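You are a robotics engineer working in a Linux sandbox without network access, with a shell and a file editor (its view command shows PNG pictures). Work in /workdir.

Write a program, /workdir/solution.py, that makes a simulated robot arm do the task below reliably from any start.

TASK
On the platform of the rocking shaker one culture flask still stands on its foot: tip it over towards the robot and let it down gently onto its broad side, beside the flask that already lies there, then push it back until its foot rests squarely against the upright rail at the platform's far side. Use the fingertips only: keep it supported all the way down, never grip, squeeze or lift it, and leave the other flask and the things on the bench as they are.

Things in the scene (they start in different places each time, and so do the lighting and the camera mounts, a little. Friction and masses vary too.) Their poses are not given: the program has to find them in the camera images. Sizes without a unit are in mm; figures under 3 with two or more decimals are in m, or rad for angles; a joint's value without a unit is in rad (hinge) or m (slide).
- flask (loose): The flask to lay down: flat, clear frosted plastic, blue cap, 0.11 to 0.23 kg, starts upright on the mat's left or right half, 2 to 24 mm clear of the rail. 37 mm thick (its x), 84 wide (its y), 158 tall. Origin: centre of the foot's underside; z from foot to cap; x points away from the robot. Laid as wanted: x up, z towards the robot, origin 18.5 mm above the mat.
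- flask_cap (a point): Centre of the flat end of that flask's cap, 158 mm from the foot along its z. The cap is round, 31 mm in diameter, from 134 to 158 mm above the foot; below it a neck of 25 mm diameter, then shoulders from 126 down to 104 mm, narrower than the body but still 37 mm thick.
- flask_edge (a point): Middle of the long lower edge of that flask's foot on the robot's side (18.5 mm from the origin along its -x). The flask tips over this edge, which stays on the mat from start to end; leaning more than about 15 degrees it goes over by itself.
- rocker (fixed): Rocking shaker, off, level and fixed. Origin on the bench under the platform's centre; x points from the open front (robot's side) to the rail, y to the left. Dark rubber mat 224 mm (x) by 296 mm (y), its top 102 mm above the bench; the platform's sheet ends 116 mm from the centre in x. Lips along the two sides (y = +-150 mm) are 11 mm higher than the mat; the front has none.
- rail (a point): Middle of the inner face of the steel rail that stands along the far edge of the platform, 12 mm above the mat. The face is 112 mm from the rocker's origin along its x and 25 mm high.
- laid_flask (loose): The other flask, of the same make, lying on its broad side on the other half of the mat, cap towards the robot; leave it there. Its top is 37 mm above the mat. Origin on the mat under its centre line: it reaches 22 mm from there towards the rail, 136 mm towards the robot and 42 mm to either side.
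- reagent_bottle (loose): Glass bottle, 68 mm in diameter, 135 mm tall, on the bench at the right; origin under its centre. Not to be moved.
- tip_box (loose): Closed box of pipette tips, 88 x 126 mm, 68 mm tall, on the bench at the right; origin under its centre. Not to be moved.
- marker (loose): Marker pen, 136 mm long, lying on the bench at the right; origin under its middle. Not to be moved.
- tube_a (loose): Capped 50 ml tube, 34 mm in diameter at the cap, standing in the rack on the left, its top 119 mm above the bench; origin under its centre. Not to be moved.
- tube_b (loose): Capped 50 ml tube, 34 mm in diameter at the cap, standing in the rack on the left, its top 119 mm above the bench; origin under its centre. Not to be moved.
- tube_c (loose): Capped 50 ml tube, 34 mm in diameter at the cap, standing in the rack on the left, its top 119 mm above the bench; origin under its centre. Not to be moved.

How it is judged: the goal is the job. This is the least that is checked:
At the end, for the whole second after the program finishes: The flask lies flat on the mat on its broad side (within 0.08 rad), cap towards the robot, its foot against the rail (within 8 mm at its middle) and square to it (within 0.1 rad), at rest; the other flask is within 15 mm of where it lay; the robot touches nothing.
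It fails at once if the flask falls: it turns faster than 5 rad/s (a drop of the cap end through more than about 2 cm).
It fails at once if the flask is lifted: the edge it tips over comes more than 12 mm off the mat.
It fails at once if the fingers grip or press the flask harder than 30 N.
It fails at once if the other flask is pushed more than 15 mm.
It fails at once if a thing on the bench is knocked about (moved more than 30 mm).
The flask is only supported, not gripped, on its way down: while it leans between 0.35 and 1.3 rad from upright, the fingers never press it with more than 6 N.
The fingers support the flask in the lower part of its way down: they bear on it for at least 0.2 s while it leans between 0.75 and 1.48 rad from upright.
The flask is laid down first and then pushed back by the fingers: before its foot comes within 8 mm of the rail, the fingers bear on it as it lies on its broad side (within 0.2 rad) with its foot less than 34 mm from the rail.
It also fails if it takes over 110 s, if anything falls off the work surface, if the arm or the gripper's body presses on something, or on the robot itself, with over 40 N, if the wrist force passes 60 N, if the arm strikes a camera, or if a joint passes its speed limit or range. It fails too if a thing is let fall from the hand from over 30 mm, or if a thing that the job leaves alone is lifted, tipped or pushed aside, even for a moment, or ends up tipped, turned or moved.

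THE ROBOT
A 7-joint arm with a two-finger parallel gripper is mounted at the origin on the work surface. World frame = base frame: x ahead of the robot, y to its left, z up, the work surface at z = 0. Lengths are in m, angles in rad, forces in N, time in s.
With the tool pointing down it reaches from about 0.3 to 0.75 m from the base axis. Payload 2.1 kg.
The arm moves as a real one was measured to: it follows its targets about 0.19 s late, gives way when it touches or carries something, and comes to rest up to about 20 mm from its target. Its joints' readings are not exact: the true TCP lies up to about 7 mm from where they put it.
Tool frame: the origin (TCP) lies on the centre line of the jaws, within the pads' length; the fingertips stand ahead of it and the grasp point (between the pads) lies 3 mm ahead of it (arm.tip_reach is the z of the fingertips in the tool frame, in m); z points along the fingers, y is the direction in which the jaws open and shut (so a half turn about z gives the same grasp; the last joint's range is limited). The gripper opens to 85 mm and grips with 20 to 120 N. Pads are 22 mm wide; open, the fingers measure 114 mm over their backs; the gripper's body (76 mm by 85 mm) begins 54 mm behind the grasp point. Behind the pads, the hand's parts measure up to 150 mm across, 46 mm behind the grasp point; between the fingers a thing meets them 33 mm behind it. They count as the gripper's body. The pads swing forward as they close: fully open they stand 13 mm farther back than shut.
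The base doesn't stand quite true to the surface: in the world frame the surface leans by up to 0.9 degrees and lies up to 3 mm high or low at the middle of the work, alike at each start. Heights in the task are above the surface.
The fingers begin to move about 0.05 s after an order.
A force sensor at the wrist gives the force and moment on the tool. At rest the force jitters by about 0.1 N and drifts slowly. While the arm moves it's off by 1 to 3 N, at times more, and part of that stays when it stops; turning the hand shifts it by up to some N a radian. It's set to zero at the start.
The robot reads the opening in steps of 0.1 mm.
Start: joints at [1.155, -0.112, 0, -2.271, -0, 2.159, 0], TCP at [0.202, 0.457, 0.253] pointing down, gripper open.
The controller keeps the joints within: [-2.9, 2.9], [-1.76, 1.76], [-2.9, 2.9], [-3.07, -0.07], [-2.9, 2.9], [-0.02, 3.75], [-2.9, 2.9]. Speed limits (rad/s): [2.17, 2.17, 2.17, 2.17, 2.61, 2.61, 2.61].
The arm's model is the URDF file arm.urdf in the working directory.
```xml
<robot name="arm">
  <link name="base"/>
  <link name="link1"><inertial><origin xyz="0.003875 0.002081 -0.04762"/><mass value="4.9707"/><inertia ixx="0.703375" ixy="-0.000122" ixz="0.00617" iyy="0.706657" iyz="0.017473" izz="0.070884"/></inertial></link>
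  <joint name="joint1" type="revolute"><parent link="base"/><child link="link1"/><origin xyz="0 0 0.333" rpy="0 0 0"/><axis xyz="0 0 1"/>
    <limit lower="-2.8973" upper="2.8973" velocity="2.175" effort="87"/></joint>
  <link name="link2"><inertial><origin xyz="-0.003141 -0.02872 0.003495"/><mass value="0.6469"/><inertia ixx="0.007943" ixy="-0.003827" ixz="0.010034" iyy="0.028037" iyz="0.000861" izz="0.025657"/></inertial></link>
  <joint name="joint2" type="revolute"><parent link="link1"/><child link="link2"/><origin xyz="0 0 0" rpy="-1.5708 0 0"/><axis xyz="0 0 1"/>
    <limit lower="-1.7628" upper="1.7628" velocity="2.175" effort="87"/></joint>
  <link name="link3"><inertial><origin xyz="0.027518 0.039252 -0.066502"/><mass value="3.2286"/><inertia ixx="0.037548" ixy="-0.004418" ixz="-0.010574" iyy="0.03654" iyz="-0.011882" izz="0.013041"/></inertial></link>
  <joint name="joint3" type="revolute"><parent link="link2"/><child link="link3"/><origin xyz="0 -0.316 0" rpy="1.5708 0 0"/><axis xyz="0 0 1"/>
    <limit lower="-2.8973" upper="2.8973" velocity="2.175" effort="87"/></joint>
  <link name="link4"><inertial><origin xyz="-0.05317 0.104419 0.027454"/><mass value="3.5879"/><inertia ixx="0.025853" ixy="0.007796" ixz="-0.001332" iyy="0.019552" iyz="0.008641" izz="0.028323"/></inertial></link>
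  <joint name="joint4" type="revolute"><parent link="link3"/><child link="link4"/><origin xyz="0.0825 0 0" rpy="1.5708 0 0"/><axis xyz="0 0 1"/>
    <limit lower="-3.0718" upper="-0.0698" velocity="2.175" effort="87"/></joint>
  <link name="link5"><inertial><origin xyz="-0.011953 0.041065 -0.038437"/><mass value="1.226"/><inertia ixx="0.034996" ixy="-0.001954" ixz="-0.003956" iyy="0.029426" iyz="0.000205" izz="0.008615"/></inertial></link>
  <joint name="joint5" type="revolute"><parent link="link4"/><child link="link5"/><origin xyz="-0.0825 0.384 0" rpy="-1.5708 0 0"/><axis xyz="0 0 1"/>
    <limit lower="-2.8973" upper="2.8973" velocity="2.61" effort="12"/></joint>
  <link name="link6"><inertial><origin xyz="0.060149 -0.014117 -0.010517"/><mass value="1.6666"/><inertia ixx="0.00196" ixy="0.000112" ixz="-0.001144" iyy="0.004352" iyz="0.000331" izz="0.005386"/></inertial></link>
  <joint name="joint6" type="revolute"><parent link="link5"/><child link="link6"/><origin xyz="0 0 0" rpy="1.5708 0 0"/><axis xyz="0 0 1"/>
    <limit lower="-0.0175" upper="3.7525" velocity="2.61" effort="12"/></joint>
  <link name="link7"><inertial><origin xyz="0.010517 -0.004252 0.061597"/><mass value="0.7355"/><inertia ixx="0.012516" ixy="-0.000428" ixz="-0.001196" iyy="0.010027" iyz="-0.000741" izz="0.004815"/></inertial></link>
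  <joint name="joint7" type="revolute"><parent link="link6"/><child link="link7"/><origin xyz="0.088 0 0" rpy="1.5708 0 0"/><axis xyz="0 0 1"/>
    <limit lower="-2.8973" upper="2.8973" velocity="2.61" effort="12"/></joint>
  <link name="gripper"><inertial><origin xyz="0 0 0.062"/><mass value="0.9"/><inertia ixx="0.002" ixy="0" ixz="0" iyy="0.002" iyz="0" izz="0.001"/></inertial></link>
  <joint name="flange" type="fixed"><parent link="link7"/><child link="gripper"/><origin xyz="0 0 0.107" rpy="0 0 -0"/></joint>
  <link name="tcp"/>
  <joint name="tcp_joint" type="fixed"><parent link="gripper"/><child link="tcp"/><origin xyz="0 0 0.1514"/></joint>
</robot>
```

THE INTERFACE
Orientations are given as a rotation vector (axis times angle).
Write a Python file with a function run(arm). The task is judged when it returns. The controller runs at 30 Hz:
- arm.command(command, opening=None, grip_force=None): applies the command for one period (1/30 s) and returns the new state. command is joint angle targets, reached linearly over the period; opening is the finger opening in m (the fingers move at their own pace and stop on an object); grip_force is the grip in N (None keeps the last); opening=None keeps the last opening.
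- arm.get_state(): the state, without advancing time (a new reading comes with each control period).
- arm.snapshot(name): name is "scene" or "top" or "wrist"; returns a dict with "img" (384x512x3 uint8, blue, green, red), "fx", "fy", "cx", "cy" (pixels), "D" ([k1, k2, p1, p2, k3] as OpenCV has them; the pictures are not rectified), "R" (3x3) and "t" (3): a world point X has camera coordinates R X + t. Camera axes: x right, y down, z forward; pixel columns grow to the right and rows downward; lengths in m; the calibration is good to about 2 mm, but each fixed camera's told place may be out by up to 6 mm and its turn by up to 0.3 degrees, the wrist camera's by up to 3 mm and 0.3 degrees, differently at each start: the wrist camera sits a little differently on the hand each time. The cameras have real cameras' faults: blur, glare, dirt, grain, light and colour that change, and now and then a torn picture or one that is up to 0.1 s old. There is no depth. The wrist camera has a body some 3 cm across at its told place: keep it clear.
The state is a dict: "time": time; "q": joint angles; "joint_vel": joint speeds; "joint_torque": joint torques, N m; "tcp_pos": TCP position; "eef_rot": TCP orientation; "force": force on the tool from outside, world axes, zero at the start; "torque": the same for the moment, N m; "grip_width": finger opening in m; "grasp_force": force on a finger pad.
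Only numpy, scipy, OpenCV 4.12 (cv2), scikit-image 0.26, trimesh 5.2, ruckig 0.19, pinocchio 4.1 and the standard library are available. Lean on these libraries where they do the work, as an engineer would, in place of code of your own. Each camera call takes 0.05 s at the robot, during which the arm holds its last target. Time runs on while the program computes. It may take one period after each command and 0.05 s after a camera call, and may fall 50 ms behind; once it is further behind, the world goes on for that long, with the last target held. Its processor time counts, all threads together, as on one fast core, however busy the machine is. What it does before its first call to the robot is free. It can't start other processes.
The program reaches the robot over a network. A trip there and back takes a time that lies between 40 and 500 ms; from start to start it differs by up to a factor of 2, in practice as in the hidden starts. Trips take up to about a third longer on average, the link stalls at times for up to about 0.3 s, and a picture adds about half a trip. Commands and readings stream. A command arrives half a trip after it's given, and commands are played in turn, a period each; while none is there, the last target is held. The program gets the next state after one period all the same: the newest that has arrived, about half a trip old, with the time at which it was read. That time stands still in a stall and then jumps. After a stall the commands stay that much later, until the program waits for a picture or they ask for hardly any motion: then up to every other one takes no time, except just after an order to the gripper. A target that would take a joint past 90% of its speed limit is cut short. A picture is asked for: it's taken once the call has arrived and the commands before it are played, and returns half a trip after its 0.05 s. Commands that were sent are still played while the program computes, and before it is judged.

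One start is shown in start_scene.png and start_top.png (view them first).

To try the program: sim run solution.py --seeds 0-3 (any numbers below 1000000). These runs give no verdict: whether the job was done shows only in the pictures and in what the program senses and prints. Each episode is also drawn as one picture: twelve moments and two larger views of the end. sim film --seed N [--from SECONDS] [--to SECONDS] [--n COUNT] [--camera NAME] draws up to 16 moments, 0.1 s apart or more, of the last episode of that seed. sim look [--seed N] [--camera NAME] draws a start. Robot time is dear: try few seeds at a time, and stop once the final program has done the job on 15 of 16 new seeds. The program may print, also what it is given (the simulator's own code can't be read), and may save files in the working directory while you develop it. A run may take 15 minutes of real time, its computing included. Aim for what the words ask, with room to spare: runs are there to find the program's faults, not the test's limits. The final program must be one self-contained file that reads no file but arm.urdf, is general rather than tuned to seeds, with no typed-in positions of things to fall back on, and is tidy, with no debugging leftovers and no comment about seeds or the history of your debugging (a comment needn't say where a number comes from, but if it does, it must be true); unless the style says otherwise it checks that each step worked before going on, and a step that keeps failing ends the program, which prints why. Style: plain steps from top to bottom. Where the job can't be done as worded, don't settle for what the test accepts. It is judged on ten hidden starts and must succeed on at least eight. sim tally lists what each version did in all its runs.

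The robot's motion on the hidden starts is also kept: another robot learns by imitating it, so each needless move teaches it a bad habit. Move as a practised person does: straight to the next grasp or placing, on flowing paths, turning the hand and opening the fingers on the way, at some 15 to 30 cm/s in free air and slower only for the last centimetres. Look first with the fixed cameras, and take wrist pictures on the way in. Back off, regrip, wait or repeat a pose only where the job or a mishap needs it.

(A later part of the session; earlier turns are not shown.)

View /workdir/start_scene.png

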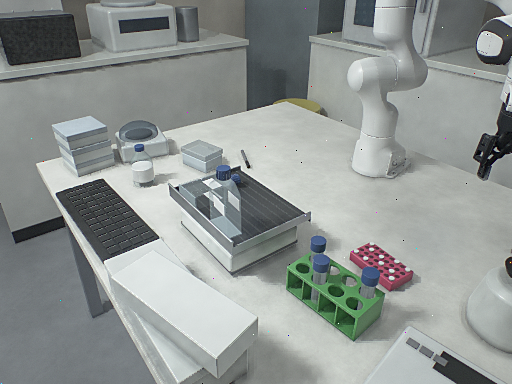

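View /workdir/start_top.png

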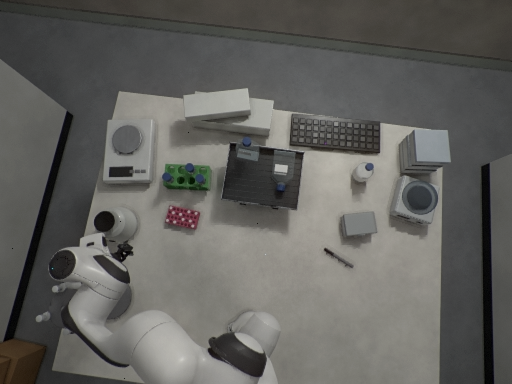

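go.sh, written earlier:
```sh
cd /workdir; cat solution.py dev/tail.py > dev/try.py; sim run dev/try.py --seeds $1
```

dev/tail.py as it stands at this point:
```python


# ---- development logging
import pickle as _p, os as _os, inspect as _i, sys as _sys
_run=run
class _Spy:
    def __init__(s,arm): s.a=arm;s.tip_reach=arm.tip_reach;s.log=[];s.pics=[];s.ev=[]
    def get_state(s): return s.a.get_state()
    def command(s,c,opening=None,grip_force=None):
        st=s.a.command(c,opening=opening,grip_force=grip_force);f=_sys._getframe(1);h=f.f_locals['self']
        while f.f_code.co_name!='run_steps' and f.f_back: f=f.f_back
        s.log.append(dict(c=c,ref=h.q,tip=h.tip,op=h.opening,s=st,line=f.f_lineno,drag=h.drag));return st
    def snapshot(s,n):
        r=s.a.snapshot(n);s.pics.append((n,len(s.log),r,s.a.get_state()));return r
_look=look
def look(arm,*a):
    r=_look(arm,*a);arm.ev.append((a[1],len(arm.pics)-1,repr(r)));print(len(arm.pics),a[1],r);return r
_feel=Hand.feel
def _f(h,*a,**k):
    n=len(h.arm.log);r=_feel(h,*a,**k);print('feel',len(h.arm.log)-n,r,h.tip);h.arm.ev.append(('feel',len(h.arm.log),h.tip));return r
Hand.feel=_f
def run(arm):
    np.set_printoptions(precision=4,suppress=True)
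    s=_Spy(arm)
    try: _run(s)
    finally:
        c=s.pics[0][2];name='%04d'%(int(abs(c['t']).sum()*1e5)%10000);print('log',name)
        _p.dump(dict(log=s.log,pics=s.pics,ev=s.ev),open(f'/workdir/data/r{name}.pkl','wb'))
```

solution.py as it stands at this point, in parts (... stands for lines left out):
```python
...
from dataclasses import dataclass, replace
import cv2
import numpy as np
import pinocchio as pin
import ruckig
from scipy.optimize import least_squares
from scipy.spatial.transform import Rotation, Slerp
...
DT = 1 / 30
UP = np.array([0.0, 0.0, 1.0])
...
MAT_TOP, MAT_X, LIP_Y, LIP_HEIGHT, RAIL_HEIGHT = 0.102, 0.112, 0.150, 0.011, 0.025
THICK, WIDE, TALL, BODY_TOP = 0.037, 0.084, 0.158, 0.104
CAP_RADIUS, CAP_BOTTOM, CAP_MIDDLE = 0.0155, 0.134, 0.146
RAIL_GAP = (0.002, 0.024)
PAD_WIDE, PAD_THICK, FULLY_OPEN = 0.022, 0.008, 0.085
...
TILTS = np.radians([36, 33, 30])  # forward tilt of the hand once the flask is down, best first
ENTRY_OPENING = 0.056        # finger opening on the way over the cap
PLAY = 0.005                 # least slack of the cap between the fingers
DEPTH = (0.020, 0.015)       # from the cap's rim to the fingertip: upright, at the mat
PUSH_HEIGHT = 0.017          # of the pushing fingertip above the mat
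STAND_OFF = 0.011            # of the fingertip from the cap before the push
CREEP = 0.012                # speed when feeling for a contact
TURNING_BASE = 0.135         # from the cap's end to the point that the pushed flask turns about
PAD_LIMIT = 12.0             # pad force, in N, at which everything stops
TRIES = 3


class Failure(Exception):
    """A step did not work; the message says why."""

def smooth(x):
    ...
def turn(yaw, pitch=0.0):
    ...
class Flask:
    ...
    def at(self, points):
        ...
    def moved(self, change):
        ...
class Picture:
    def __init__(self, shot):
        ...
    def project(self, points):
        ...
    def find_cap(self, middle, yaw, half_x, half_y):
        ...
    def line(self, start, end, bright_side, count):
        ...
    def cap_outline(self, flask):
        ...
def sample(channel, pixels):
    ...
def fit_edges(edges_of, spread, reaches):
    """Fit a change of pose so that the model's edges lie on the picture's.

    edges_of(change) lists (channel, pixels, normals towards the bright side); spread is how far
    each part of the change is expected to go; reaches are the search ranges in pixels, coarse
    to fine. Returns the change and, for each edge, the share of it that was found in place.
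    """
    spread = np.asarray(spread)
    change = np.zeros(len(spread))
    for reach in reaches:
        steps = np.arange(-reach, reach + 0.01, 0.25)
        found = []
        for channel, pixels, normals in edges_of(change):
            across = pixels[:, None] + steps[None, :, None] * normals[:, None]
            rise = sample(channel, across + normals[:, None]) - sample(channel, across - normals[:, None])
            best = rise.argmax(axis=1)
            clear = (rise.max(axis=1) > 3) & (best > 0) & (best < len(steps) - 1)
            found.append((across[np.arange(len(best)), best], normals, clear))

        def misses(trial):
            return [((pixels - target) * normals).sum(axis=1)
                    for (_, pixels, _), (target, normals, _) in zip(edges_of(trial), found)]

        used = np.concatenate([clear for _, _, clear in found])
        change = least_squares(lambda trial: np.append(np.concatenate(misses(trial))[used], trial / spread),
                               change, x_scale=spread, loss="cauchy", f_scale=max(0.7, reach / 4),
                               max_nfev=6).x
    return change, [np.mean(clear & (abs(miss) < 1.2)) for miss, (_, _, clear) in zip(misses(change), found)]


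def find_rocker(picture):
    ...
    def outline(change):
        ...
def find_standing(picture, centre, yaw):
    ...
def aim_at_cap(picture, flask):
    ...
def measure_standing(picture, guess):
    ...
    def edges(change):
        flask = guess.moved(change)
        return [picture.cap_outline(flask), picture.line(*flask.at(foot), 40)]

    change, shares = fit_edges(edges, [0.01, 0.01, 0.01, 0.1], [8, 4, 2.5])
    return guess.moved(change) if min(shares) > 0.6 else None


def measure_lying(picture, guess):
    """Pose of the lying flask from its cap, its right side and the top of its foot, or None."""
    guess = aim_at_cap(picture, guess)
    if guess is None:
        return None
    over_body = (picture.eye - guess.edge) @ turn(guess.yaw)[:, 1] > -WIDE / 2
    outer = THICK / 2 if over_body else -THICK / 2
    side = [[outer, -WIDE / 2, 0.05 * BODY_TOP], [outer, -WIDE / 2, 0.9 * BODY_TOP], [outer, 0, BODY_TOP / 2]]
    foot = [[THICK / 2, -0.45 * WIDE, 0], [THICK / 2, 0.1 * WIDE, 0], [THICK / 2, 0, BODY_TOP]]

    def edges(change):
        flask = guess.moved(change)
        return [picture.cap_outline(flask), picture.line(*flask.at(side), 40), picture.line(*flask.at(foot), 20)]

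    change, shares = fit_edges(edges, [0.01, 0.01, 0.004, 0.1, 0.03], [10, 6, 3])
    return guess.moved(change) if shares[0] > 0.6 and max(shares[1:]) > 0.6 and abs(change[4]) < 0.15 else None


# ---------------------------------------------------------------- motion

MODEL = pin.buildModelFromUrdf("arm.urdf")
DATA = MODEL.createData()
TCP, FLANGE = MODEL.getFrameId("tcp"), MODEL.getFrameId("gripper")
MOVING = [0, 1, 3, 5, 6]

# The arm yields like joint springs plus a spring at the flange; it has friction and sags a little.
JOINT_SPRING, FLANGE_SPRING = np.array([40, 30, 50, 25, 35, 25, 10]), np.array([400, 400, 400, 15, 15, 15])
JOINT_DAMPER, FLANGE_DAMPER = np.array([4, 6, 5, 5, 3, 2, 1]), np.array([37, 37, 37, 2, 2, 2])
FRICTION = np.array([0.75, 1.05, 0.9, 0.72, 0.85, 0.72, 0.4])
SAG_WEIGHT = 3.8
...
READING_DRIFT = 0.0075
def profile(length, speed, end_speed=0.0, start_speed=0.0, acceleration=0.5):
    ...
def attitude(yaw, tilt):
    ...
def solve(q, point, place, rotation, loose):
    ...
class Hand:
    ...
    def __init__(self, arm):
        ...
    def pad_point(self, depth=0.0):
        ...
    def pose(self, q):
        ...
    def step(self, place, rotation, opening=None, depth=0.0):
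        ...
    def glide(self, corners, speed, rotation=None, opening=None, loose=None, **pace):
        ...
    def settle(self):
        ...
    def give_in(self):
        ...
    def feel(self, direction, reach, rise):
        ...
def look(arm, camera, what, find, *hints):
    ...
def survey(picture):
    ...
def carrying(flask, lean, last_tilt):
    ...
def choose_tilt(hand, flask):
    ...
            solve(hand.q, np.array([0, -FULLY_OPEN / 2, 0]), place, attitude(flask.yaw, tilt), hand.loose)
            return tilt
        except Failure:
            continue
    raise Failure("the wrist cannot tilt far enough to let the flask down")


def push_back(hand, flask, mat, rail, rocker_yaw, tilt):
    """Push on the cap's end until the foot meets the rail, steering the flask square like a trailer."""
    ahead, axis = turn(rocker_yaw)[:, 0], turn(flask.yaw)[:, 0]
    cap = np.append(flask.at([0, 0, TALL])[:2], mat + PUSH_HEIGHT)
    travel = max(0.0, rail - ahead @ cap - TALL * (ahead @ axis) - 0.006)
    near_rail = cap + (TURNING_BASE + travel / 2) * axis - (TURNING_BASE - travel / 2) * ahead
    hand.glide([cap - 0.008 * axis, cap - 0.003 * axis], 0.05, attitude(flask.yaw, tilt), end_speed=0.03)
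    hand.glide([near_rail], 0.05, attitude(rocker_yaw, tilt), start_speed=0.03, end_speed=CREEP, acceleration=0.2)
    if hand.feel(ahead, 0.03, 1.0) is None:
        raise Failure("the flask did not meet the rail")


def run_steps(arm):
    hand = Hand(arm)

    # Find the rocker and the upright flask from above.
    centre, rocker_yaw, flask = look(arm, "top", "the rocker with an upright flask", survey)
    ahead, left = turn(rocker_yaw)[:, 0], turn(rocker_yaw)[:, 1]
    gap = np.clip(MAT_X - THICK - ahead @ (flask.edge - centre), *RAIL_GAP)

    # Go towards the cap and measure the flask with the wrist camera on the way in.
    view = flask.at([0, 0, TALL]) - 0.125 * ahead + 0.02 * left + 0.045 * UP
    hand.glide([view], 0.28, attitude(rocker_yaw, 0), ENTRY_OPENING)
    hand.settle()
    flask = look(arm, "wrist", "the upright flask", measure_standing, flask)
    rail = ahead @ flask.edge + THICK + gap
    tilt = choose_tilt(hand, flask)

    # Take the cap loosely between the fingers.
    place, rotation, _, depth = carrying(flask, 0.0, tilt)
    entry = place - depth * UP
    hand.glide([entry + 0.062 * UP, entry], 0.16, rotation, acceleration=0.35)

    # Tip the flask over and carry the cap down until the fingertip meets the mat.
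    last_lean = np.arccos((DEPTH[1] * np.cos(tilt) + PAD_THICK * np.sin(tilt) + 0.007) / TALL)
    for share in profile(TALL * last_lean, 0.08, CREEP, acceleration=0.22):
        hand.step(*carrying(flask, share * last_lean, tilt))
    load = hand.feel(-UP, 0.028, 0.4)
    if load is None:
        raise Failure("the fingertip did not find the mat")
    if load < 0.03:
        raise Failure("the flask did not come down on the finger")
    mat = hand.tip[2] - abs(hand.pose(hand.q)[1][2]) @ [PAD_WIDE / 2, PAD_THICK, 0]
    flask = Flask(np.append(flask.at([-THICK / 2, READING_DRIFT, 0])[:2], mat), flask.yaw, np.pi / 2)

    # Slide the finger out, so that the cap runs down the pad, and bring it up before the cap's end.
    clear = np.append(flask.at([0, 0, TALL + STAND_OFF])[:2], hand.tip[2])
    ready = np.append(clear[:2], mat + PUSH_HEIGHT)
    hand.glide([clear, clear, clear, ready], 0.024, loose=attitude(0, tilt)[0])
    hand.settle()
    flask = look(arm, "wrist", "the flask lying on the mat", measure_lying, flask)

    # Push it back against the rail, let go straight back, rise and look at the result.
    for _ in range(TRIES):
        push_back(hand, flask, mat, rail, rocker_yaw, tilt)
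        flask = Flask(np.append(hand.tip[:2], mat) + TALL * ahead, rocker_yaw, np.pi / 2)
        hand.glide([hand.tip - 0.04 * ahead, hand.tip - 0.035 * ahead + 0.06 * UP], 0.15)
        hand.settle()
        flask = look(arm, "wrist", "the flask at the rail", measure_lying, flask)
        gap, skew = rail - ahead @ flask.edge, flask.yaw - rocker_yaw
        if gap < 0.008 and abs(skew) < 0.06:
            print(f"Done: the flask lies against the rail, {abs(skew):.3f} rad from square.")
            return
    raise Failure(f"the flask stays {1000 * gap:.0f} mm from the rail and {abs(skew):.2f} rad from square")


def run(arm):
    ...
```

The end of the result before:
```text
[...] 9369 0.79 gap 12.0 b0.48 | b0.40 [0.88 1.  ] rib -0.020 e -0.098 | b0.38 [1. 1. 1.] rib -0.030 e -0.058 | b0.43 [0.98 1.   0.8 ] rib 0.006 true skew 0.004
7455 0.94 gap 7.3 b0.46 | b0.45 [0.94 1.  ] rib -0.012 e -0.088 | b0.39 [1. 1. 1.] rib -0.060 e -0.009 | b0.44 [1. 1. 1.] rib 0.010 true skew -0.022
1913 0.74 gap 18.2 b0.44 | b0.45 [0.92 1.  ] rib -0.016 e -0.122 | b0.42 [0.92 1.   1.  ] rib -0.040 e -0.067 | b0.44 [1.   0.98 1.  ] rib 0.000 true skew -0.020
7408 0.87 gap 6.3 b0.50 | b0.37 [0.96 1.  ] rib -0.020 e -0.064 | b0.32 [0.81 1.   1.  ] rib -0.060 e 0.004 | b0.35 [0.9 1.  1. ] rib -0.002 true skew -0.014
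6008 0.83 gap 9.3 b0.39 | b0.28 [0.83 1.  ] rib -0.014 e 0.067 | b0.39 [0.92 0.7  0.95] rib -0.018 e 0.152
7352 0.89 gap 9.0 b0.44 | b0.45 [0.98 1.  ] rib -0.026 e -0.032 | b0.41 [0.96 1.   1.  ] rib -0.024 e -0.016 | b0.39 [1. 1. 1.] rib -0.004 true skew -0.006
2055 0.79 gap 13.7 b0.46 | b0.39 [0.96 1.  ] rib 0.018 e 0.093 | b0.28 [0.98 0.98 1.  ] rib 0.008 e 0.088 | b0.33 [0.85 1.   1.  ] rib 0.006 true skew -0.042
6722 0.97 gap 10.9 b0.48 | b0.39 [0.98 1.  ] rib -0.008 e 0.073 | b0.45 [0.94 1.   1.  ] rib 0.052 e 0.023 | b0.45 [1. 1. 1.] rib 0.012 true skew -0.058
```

```bash
cd /workdir; cat > dev/push.py <<'E'
import pickle,cv2,numpy as np,sys,glob
sys.path.insert(0,'.');sys.path.insert(0,'dev');import solution as S, v4
from numpy import array
from solution import Flask
from scipy.spatial.transform import Rotation as Ro
np.set_printoptions(precision=1,suppress=True,linewidth=200)
for fn in sys.argv[1:]:
    d=pickle.load(open(f'data/r{fn}.pkl','rb'));ev=d['ev'];c,ry,_=eval(ev[0][2]);g=eval(ev[3][2]);h=eval(ev[5][2]);T=S.turn(ry)
    i0=d['pics'][ev[3][1]][1];L=d['log'][i0:ev[4][1]];k=[i for i,l in enumerate(L) if l['s']['grasp_force']>.3][0]
    def st(l):
        s=l['s'];R=Ro.from_rotvec(s['eef_rot']).as_matrix();x=T.T@R[:,0];return T.T@(s['tcp_pos']+R@[0,-.0425,.009]),-x[0],x[2]
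    a,b=st(L[k]),st(L[-1]);C=lambda f:T.T@f.at([0,0,.158])
    print(fn,'e %.3f -> %.3f'%(g.yaw-ry,h.yaw-ry),'edge %.3f -> %.3f slope %.2f'%(a[1],b[1],b[2]),'tip move',1e3*(b[0]-a[0]),'cap move',1e3*(C(h)-C(g)),'foot move',1e3*T.T@(h.edge-g.edge),'cap-tip',1e3*(C(g)-a[0]),1e3*(C(h)-b[0]))
d=pickle.load(open(f'data/r6008.pkl','rb'));f=eval(d['ev'][1][2]);ims=[]
for i in (2,3,4):
    p=S.Picture(d['pics'][i][2]);print(S.measure_lying(p,Flask(f.edge*[1,1,0]+[0,.0075,.104],f.yaw,np.pi/2)),f.yaw,v4.last['s']);ims.append(v4.draw(d['pics'][i][2]['img'],3,110))
cv2.imwrite('pics/o.png',np.hstack(ims))
E
python3 dev/push.py 0895 4251 9369 7455 1913 7408 7352 2055 6722
```

View /workdir/pics/o.png

```text
0895 e -0.028 -> -0.013 edge -0.034 -> -0.007 slope -0.17 tip move [48.3 -5.5 -0. ] cap move [49.3 -6.5 -1.5] foot move [49.4 -4.1 -0.7] cap-tip [ 1.3 -0.8  0.4] [ 2.4 -1.8 -1.2]
4251 e -0.100 -> -0.016 edge -0.100 -> -0.001 slope 0.05 tip move [ 50.1 -16.3  -0.5] cap move [ 50.2 -17.1  -2.1] foot move [51.2 -3.8  0. ] cap-tip [ 0.  -0.9  0.2] [ 0.2 -1.8 -1.4]
9369 e -0.088 -> 0.009 edge -0.086 -> -0.003 slope -0.15 tip move [ 45.  -13.8   0.1] cap move [ 46.6 -14.9  -2.7] foot move [47.3  0.5 -0.1] cap-tip [-1.  -0.1 -0.3] [ 0.6 -1.2 -3.1]
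7455 e -0.071 -> -0.011 edge -0.070 -> -0.001 slope 0.08 tip move [ 43.7 -11.3  -0.4] cap move [ 45.5 -12.1  -1.7] foot move [46.  -2.7 -0.3] cap-tip [ 0.6 -0.9 -2.3] [ 2.4 -1.8 -3.6]
1913 e -0.106 -> -0.020 edge -0.095 -> -0.001 slope 0.21 tip move [ 57.5 -16.3  -0.1] cap move [ 59.3 -17.1  -1.8] foot move [60.4 -3.5  0.1] cap-tip [-0.8  0.2 -1.5] [ 1.  -0.6 -3.2]
7408 e -0.059 -> -0.017 edge -0.054 -> -0.001 slope 0.11 tip move [43.3 -9.1 -0.5] cap move [ 42.9 -10.5   0.9] foot move [43.1 -3.8  0.2] cap-tip [-1.5 -0.4 -0.6] [-1.9 -1.7  0.8]
7352 e -0.040 -> -0.011 edge -0.045 -> -0.002 slope 0.06 tip move [45.2 -6.2  0.1] cap move [46.4 -7.  -0.1] foot move [46.4 -2.4 -0.6] cap-tip [-0.8 -0.2  0.9] [ 0.3 -1.1  0.7]
2055 e 0.095 -> -0.038 edge 0.081 -> -0.007 slope -0.03 tip move [46.6 13.9  0.1] cap move [46.7 13.7  0.1] foot move [47.3 -7.3  0.2] cap-tip [-1.5 -1.  -0. ] [-1.4 -1.2  0. ]
6722 e 0.075 -> -0.046 edge 0.072 -> -0.007 slope 0.02 tip move [47.8 13.1  0.3] cap move [48.9 12.8 -1.6] foot move [49.3 -6.4  0. ] cap-tip [ 2.5  1.  -0.9] [ 3.6  0.6 -2.8]
Flask(edge=array([ 0.7, -0. ,  0.1]), yaw=np.float64(-0.007653184559833451), lean=np.float64(1.6155520824894873)) -0.07622573972686263 [0.9 0.8 0.9]
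Flask(edge=array([ 0.7, -0. ,  0.1]), yaw=np.float64(-0.008320818903256894), lean=np.float64(1.6154525676632399)) -0.07622573972686263 [0.9 0.7 0.9]
Flask(edge=array([ 0.7, -0. ,  0.1]), yaw=np.float64(-0.008504616114901234), lean=np.float64(1.6178714367930127)) -0.07622573972686263 [1.  0.8 1. ]
```

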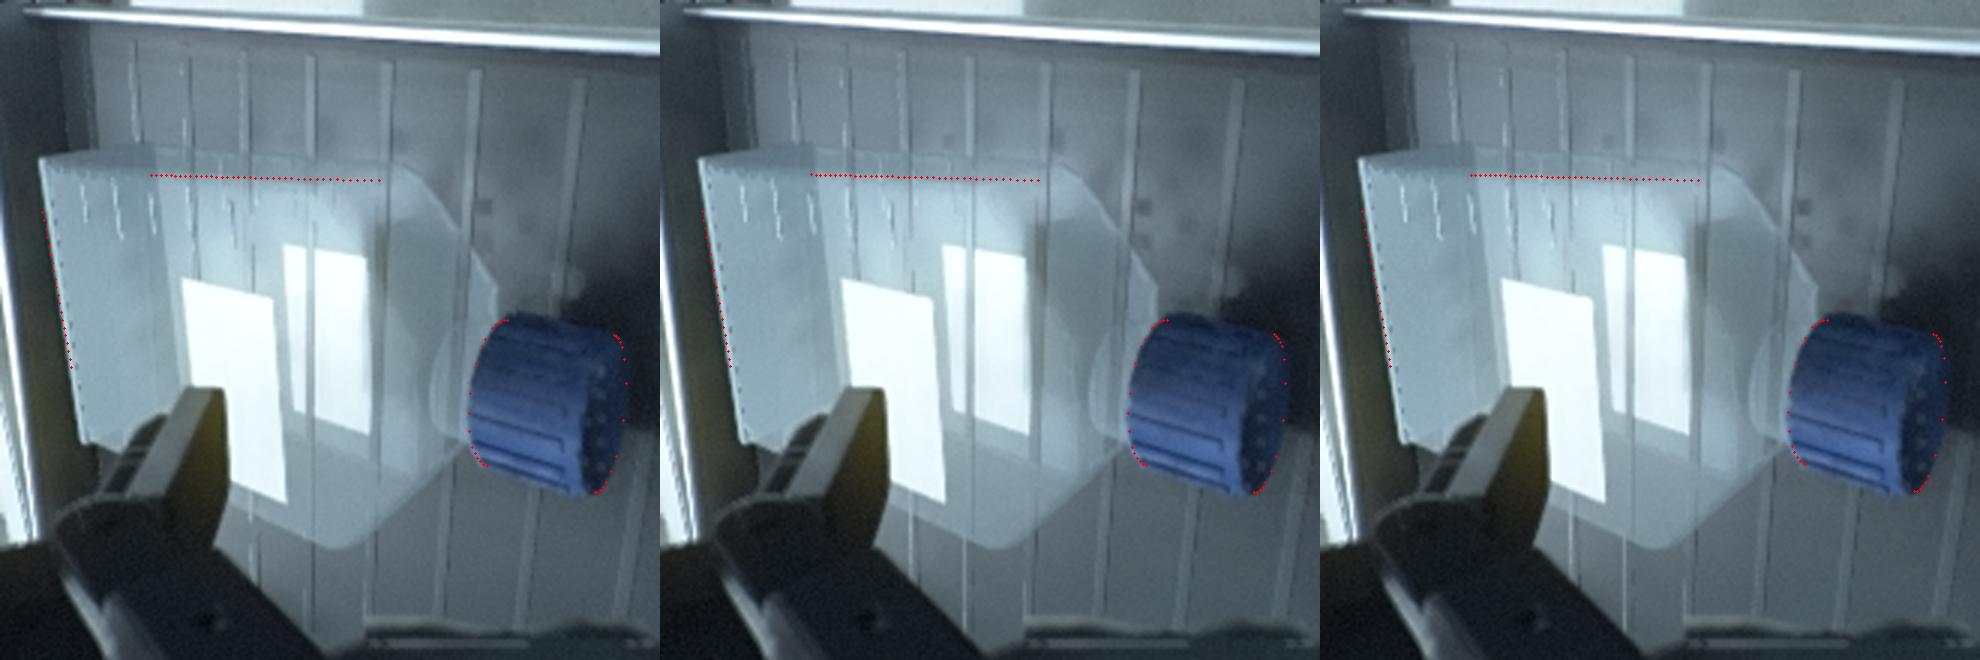

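```bash
cd /workdir; python3 - <<'E'
s=open('solution.py').read()
def rep(a,b):
    global s
    assert s.count(a)==1,a
    s=s.replace(a,b)
a=s.index("def measure_lying");b=s.index("# ---------------------------------------------------------------- motion")
s=s[:a]+'''def measure_lying(picture, guess):
    """Pose of the lying flask from its cap, its foot's top and right edges and its right side, or None."""
    guess = aim_at_cap(picture, guess)
    if guess is None:
        return None
    x, y = THICK / 2, WIDE / 2
    over_body = (picture.eye - guess.edge) @ turn(guess.yaw)[:, 1] > -y
    outer = x if over_body else -x
    lines = [([[x, -0.9 * y, 0], [x, 0.2 * y, 0], [x, 0, BODY_TOP]], 20),
             ([[-0.8 * x, -y, 0], [0.8 * x, -y, 0], [0, 0, 0]], 30),
             ([[outer, -y, 0.1 * BODY_TOP], [outer, -y, 0.9 * BODY_TOP], [outer, 0, BODY_TOP / 2]], 15)]

    def edges(change):
        flask = guess.moved(change)
        return [picture.cap_outline(flask)] + [picture.line(*flask.at(line), count) for line, count in lines]

    change, shares = fit_edges(edges, [0.01, 0.01, 0.004, 0.1, 0.03], [10, 6, 3])
    lies = shares[0] > 0.6 and np.mean(shares[1:]) > 0.45 and abs(change[4]) < 0.15
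    return guess.moved(change) if lies else None


'''+s[b:]
rep("best = rise.argmax(axis=1)","best = (rise * (1 - 0.6 * (steps / reach) ** 2)).argmax(axis=1)")
rep("TURNING_BASE = 0.135         # from the cap's end to the point that the pushed flask turns about\n","TURNING_BASE = 0.110         # from the cap's end to the point that the pushed flask turns about\nVEER = 0.02                  # the pushed flask ends up turned this far right of where it is steered\n")
a=s.index("def push_back");b=s.index("def run_steps")
s=s[:a]+'''def push_back(hand, flask, mat, rail, rocker_yaw, tilt):
    """Push on the cap's end until the foot meets the rail, steering the flask square like a trailer."""
    ahead, axis, aim = (turn(yaw)[:, 0] for yaw in (rocker_yaw, flask.yaw, rocker_yaw + VEER))
    cap = np.append(flask.at([0, 0, TALL])[:2], mat + PUSH_HEIGHT)
    travel = max(0.004, rail - ahead @ flask.edge - 0.005)
    near_rail = cap + (TURNING_BASE + travel / 2) * axis - (TURNING_BASE - travel / 2) * aim
    hand.glide([cap - 0.008 * axis, cap - 0.003 * axis], 0.05, attitude(flask.yaw, tilt), end_speed=0.03)
    hand.glide([near_rail], 0.05, attitude(rocker_yaw + VEER, tilt),
               start_speed=0.03, end_speed=CREEP, acceleration=0.2)
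    if hand.feel(aim, 0.03, 1.0) is None:
        raise Failure("the flask did not meet the rail")


'''+s[b:]
rep("abs(skew) < 0.06","abs(skew) < 0.05")
open('solution.py','w').write(s)
E
cat > dev/marg.py <<'E'
import pickle,cv2,numpy as np,sys,glob
sys.path.insert(0,'.');sys.path.insert(0,'dev');import solution as S, v4
from numpy import array
from solution import Flask
np.set_printoptions(precision=2,suppress=True,floatmode='fixed')
ims=[]
for fn in sys.argv[1:]:
    d=pickle.load(open(f'data/r{fn}.pkl','rb'));P=[S.Picture(x[2]) for x in d['pics']];ev=d['ev']
    c,ry,f=S.survey(P[ev[0][1]]);o=[fn,'%.2f'%np.mean(v4.last['s'])]
    f=S.measure_standing(P[ev[1][1]],f);o+=[v4.last['s'],'e %.3f'%(f.yaw-ry)]
    i=ev[3][1] if len(ev)>3 else 2
    g0=Flask(f.edge*[1,1,0]+[0,.0075,.104],f.yaw,np.pi/2);g=S.measure_lying(P[i],g0);o+=['|',v4.last['s'],'dyaw %.3f lean %.3f'%(g.yaw-f.yaw,g.lean-np.pi/2)]
    o+=['stress',np.array([(lambda h:9 if h is None else h.yaw-g.yaw)(S.measure_lying(P[i],g0.moved(np.array(z)))) for z in([0,.004,0,.04],[.005,-.004,0,-.04])])]
    if len(ev)>5:
        g0=Flask(np.append(ev[-2][2][:2],.104)+.158*S.turn(ry)[:,0],ry,np.pi/2);g=S.measure_lying(P[-1],g0)
        o+=['|',v4.last['s'],'skew %.3f'%(g.yaw-ry)];ims.append(cv2.resize(v4.draw(d['pics'][-1][2]['img'],3,80),(450,450)))
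        o+=['stress',np.array([(lambda h:9 if h is None else h.yaw-g.yaw)(S.measure_lying(P[-1],S.replace(g0,yaw=g.yaw+z))) for z in(-.07,.07)])]
    print(*o)
while len(ims)%4: ims.append(ims[0]*0)
cv2.imwrite('pics/o.png',np.vstack([np.hstack(ims[i:i+4]) for i in range(0,len(ims),4)]))
E
python3 dev/marg.py 7200 0895 4251 9369 7455 1913 7408 6008 7352 2055 6722
```

View /workdir/pics/o.png

```text
7200 0.93 [1.00 1.00] e 0.048 | [1.00 1.00 1.00 1.00] dyaw 0.009 lean 0.036 stress [ 0.00 -0.00] | [1.00 1.00 0.90 1.00] skew -0.002 stress [ 0.00 -0.00]
0895 0.97 [1.00 1.00] e -0.028 | [1.00 1.00 1.00 1.00] dyaw 0.005 lean 0.035 stress [-0.00 -0.00] | [1.00 1.00 0.80 0.93] skew -0.011 stress [-0.00  0.00]
4251 0.89 [1.00 1.00] e -0.117 | [1.00 1.00 1.00 1.00] dyaw 0.011 lean 0.026 stress [ 0.00 -0.00] | [1.00 1.00 0.87 1.00] skew -0.016 stress [-0.00 -0.00]
9369 0.82 [1.00 1.00] e -0.102 | [1.00 1.00 1.00 1.00] dyaw 0.006 lean 0.041 stress [0.00 0.00] | [1.00 0.80 0.83 1.00] skew 0.006 stress [-0.00  0.00]
7455 0.93 [0.98 1.00] e -0.089 | [1.00 1.00 1.00 1.00] dyaw 0.013 lean 0.031 stress [0.00 0.00] | [1.00 1.00 0.87 1.00] skew -0.015 stress [0.00 0.00]
1913 0.80 [1.00 1.00] e -0.124 | [0.98 1.00 1.00 1.00] dyaw 0.015 lean 0.023 stress [-0.00 -0.00] | [1.00 0.95 0.73 1.00] skew -0.021 stress [-0.00 -0.00]
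7408 0.92 [1.00 1.00] e -0.064 | [0.94 1.00 1.00 1.00] dyaw 0.001 lean 0.040 stress [-0.00 -0.00] | [0.98 1.00 1.00 1.00] skew -0.019 stress [0.00 0.00]
6008 0.97 [0.98 1.00] e 0.065 | [1.00 1.00 0.63 0.40] dyaw 0.003 lean 0.036 stress [ 0.05 -0.00]
7352 0.98 [1.00 1.00] e -0.034 | [1.00 1.00 1.00 1.00] dyaw -0.012 lean 0.029 stress [-0.00 -0.00] | [1.00 1.00 0.77 1.00] skew -0.014 stress [-0.00  0.00]
2055 0.97 [1.00 1.00] e 0.091 | [1.00 1.00 1.00 1.00] dyaw 0.002 lean 0.033 stress [0.00 0.00] | [1.00 1.00 0.87 1.00] skew -0.038 stress [-0.00 -0.00]
6722 0.97 [1.00 1.00] e 0.073 | [1.00 1.00 1.00 1.00] dyaw 0.003 lean 0.036 stress [ 0.00 -0.00] | [1.00 1.00 0.90 1.00] skew -0.044 stress [0.00 0.00]
```

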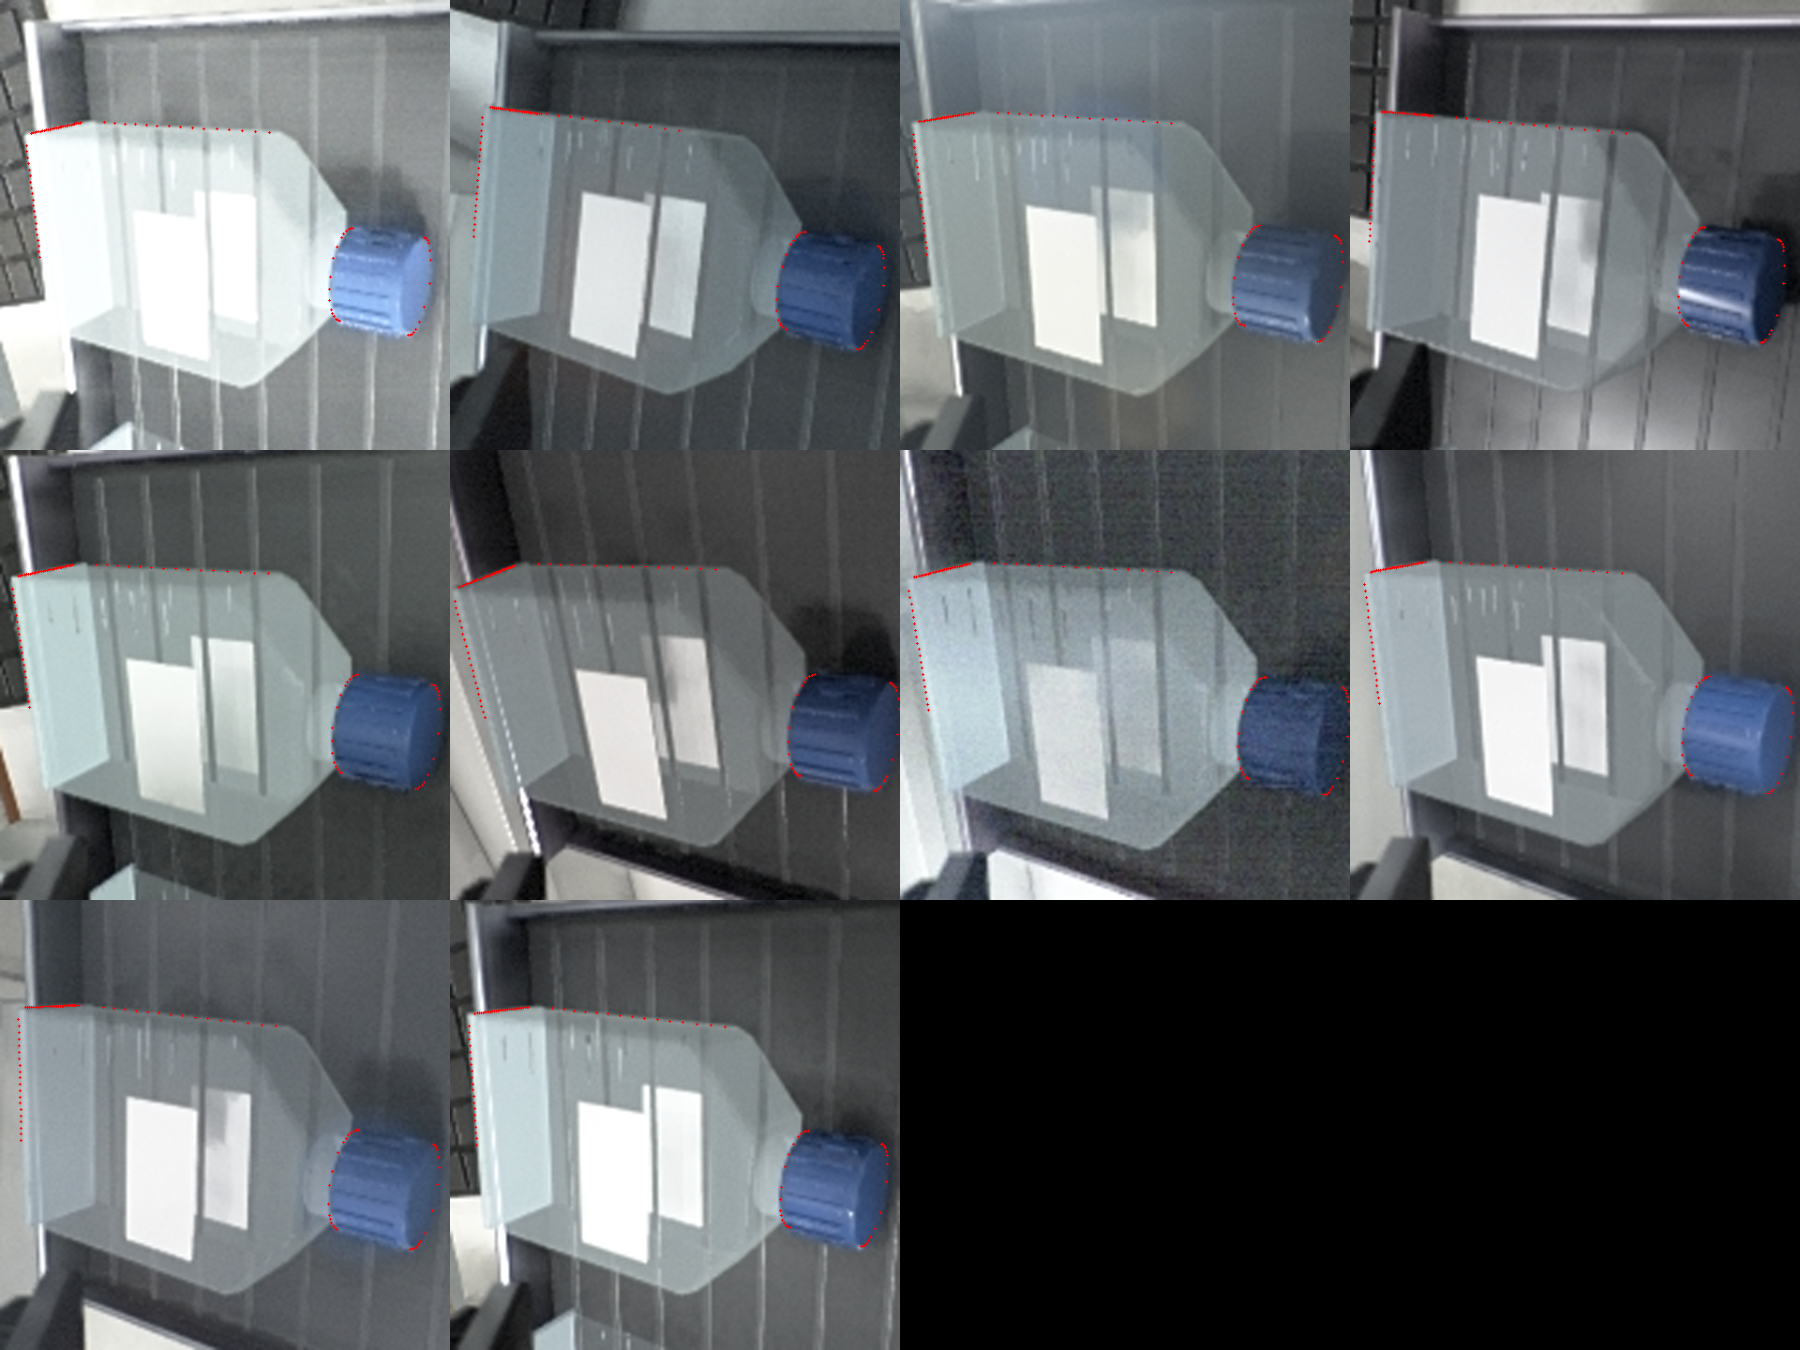

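```bash
cd /workdir; sed -i 's/print(len(arm.pics),a\[1\],r)/print(len(arm.pics),a[1],r[1] if isinstance(r,tuple) else "%.3f"%r.yaw)/' dev/tail.py; bash dev/go.sh 9-10; bash dev/go.sh 7; bash dev/go.sh 2
cat solution.py dev/tail.py > dev/retry.py; cat >> dev/retry.py <<'E'
_pb=push_back;_n=[0]
def push_back(hand,flask,mat,rail,yaw,tilt):
    _n[0]+=1;_pb(hand,flask,mat,rail,yaw+(0.08 if _n[0]==1 else 0),tilt)
E
sim run dev/retry.py --seeds 8
```

```text
seed 9: ran (18.16 s, 0.05 s of it while the program computed)
  peaks (forces smoothed over 0.04 s; joint_speed as a share of its limit): {'wrist_N': 11.41, 'joint_speed': 0.34}
  printed:
    1 the rocker with an upright flask 0.13323213964466274
    2 the upright flask 0.222
    feel 33 0.2684117294847965 [0.5134 0.0212 0.1099]
    3 the flask lying on the mat 0.225
    feel 40 0.7872043596580625 [0.5547 0.0393 0.1203]
    4 the flask at the rail 0.127
    Done: the flask lies against the rail, 0.006 rad from square.
    log 2055
seed 10: ran (18.83 s, 0.05 s of it while the program computed)
  peaks (forces smoothed over 0.04 s; joint_speed as a share of its limit): {'wrist_N': 11.59, 'joint_speed': 0.35}
  printed:
    1 the rocker with an upright flask -0.18149489664384735
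    2 the upright flask -0.108
    feel 30 0.28255725279450417 [ 0.5173 -0.0932  0.1095]
    3 the flask lying on the mat -0.104
    feel 37 0.7136170637750183 [ 0.558  -0.0903  0.1208]
    4 the flask at the rail -0.197
    Done: the flask lies against the rail, 0.016 rad from square.
    log 6722
seed 9 drawn, picture: /workdir/pics/film_17_9.png
seed 10 drawn, picture: /workdir/pics/film_17_10.png
2 run
seed 7: ran (17.19 s, 0.05 s of it while the program computed)
  peaks (forces smoothed over 0.04 s; joint_speed as a share of its limit): {'wrist_N': 9.38, 'joint_speed': 0.33}
  printed:
    1 the rocker with an upright flask -0.14083747088263573
    2 the upright flask -0.077
    feel 25 0.31966843642294407 [ 0.5055 -0.019   0.1094]
    3 the flask lying on the mat -0.074
    feel 28 0.8810020004420949 [ 0.5427 -0.0149  0.1208]
    4 the flask at the rail -0.161
    Done: the flask lies against the rail, 0.020 rad from square.
    log 6008
seed 7 drawn, picture: /workdir/pics/film_18_7.png
1 run
seed 2: ran (17.2 s, 0.06 s of it while the program computed)
  peaks (forces smoothed over 0.04 s; joint_speed as a share of its limit): {'wrist_N': 8.43, 'joint_speed': 0.31}
  printed:
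    1 the rocker with an upright flask -0.2126134941674666
    2 the upright flask -0.329
    feel 25 0.2662880904972553 [ 0.4856 -0.0487  0.1097]
    3 the flask lying on the mat -0.331
    feel 27 0.7609960972331464 [ 0.523  -0.0713  0.1193]
    4 the flask at the rail -0.229
    Done: the flask lies against the rail, 0.017 rad from square.
    log 4251
seed 2 drawn, picture: /workdir/pics/film_19_2.png
1 run
seed 8: ran (18.48 s, 0.07 s of it while the program computed)
  peaks (forces smoothed over 0.04 s; joint_speed as a share of its limit): {'wrist_N': 10.78, 'joint_speed': 0.34}
  printed:
    1 the rocker with an upright flask 0.14245189189344468
    2 the upright flask 0.094
    feel 31 0.27778965421020985 [0.4897 0.1225 0.1099]
    3 the flask lying on the mat 0.098
    feel 28 1.0593706559302518 [0.5245 0.1142 0.1207]
    Stopped: could not see the flask at the rail in 3 pictures
    log 7352
seed 8 drawn, picture: /workdir/pics/film_20_8.png
1 run
```

```bash
cd /workdir; cat > dev/v9.py <<'E'
import pickle,cv2,numpy as np,sys
sys.path.insert(0,'.');sys.path.insert(0,'dev');import solution as S, v4
from numpy import array
from solution import Flask
d=pickle.load(open('data/r7352.pkl','rb'));ev=d['ev'];c,ry,_=eval(ev[0][2]);ims=[]
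for i in (3,4,5):
    p=S.Picture(d['pics'][i][2]);g0=Flask(np.append(ev[-1][2][:2],.104)+.158*S.turn(ry)[:,0],ry,np.pi/2)
    print(S.measure_lying(p,g0),ry,v4.last['s']);ims.append(v4.draw(d['pics'][i][2]['img'],3,100))
cv2.imwrite('pics/o.png',np.hstack(ims))
E
python3 dev/v9.py
```

View /workdir/pics/o.png

```text
Flask(edge=array([0.6797, 0.1504, 0.1068]), yaw=np.float64(0.2324238310515854), lean=np.float64(1.6051308456605582)) 0.14245189189344468 [1.   1.   0.97 1.  ]
None 0.14245189189344468 [0.96 0.8  0.43 0.07]
None 0.14245189189344468 [1.   0.8  0.37 0.  ]
```

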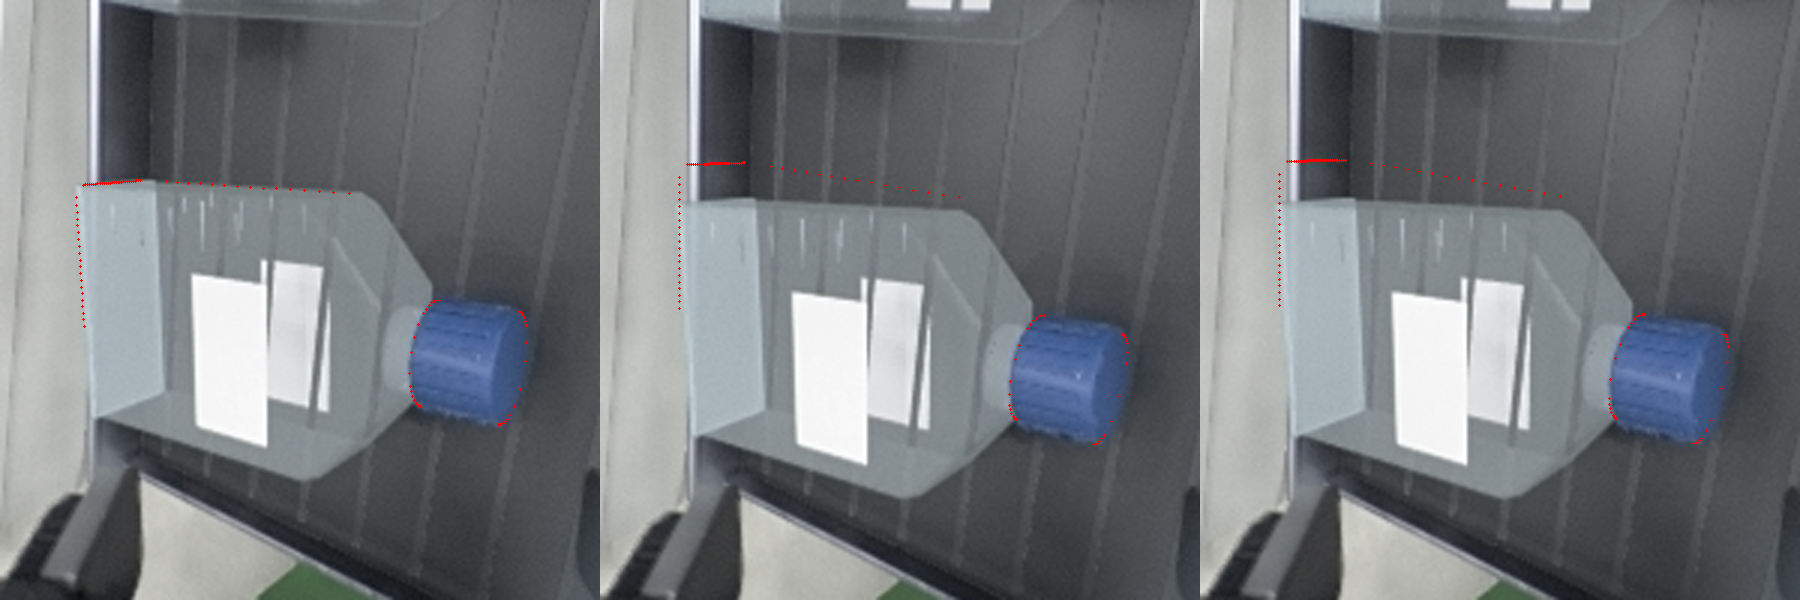

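```bash
cd /workdir; python3 - <<'E'
s=open('solution.py').read()
a=s.index("    def edges(change):\n        flask = guess.moved(change)\n        return [picture.cap_outline(flask)] +");b=s.index("# ---------------------------------------------------------------- motion")
s=s[:a]+'''    def edges(flask):
        return [picture.cap_outline(flask)] + [picture.line(*flask.at(line), count) for line, count in lines]

    best, best_share = None, 0.4
    for swing in (0, 0.08, -0.08):
        start = replace(guess, yaw=guess.yaw + swing)
        start.edge = start.edge + guess.at([0, 0, CAP_MIDDLE]) - start.at([0, 0, CAP_MIDDLE])
        change, shares = fit_edges(lambda trial: edges(start.moved(trial)), [0.01, 0.01, 0.004, 0.1, 0.03], [10, 6, 3])
        if shares[0] > 0.6 and abs(change[4]) < 0.15 and np.mean(shares[2:]) > best_share:
            best, best_share = start.moved(change), np.mean(shares[2:])
        if best_share > 0.5:
            break
    return best


'''+s[b:]
open('solution.py','w').write(s)
E
python3 dev/v9.py; python3 dev/marg.py 7200 0895 4251 6008 2055 6722
cat solution.py dev/tail.py > dev/retry.py; cat >> dev/retry.py <<'E'
_pb=push_back;_n=[0]
def push_back(*a):
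    global VEER
    _n[0]+=1;VEER=0.1 if _n[0]==1 else 0.02;_pb(*a)
E
sim run dev/retry.py --seeds 8
```

```text
Flask(edge=array([0.6797, 0.1504, 0.1068]), yaw=np.float64(0.23242383331722793), lean=np.float64(1.6051308428343352)) 0.14245189189344468 [1.   1.   0.97 1.  ]
Flask(edge=array([0.6795, 0.1504, 0.1068]), yaw=np.float64(0.23374713512661088), lean=np.float64(1.5999631709593027)) 0.14245189189344468 [1.  1.  0.9 1. ]
Flask(edge=array([0.6795, 0.1504, 0.1068]), yaw=np.float64(0.2343507754947407), lean=np.float64(1.6012604317828552)) 0.14245189189344468 [1.   1.   0.97 1.  ]
7200 0.93 [1.00 1.00] e 0.048 | [1.00 1.00 1.00 1.00] dyaw 0.009 lean 0.036 stress [ 0.00 -0.00] | [1.00 1.00 0.90 1.00] skew -0.002 stress [ 0.00 -0.00]
0895 0.97 [1.00 1.00] e -0.028 | [1.00 1.00 1.00 1.00] dyaw 0.005 lean 0.035 stress [-0.00 -0.00] | [1.00 1.00 0.80 0.93] skew -0.011 stress [-0.00  0.00]
4251 0.89 [1.00 1.00] e -0.116 | [1.00 1.00 1.00 1.00] dyaw -0.002 lean 0.027 stress [-0.00 -0.00] | [1.00 1.00 0.87 1.00] skew -0.017 stress [-0.00  0.00]
6008 0.97 [1.00 1.00] e 0.064 | [1.00 1.00 0.63 0.53] dyaw 0.003 lean 0.036 stress [-0.00 -0.00] | [1.00 0.20 0.77 0.80] skew -0.020 stress [0.00 0.00]
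2055 0.97 [1.00 1.00] e 0.089 | [1.00 1.00 1.00 1.00] dyaw 0.002 lean 0.036 stress [ 0.00 -0.00] | [1.00 1.00 0.73 1.00] skew -0.006 stress [-0.00  0.00]
6722 0.97 [1.00 1.00] e 0.074 | [1.00 1.00 1.00 1.00] dyaw 0.004 lean 0.036 stress [0.00 0.00] | [1.00 1.00 0.90 1.00] skew -0.015 stress [-0.00 -0.00]
seed 8: ran (21.99 s, 0.07 s of it while the program computed)
  peaks (forces smoothed over 0.04 s; joint_speed as a share of its limit): {'wrist_N': 13.37, 'joint_speed': 0.34}
  printed:
    1 the rocker with an upright flask 0.14245189189344468
    2 the upright flask 0.094
    feel 31 0.27778965421020985 [0.4897 0.1225 0.1099]
    3 the flask lying on the mat 0.098
    feel 26 1.0414661441609496 [0.5245 0.1141 0.1207]
    4 the flask at the rail 0.233
    feel 21 1.9249392359051853 [0.5251 0.1214 0.1191]
    5 the flask at the rail 0.187
    Done: the flask lies against the rail, 0.045 rad from square.
    log 7352
seed 8 drawn, picture: /workdir/pics/film_21_8.png
1 run
```

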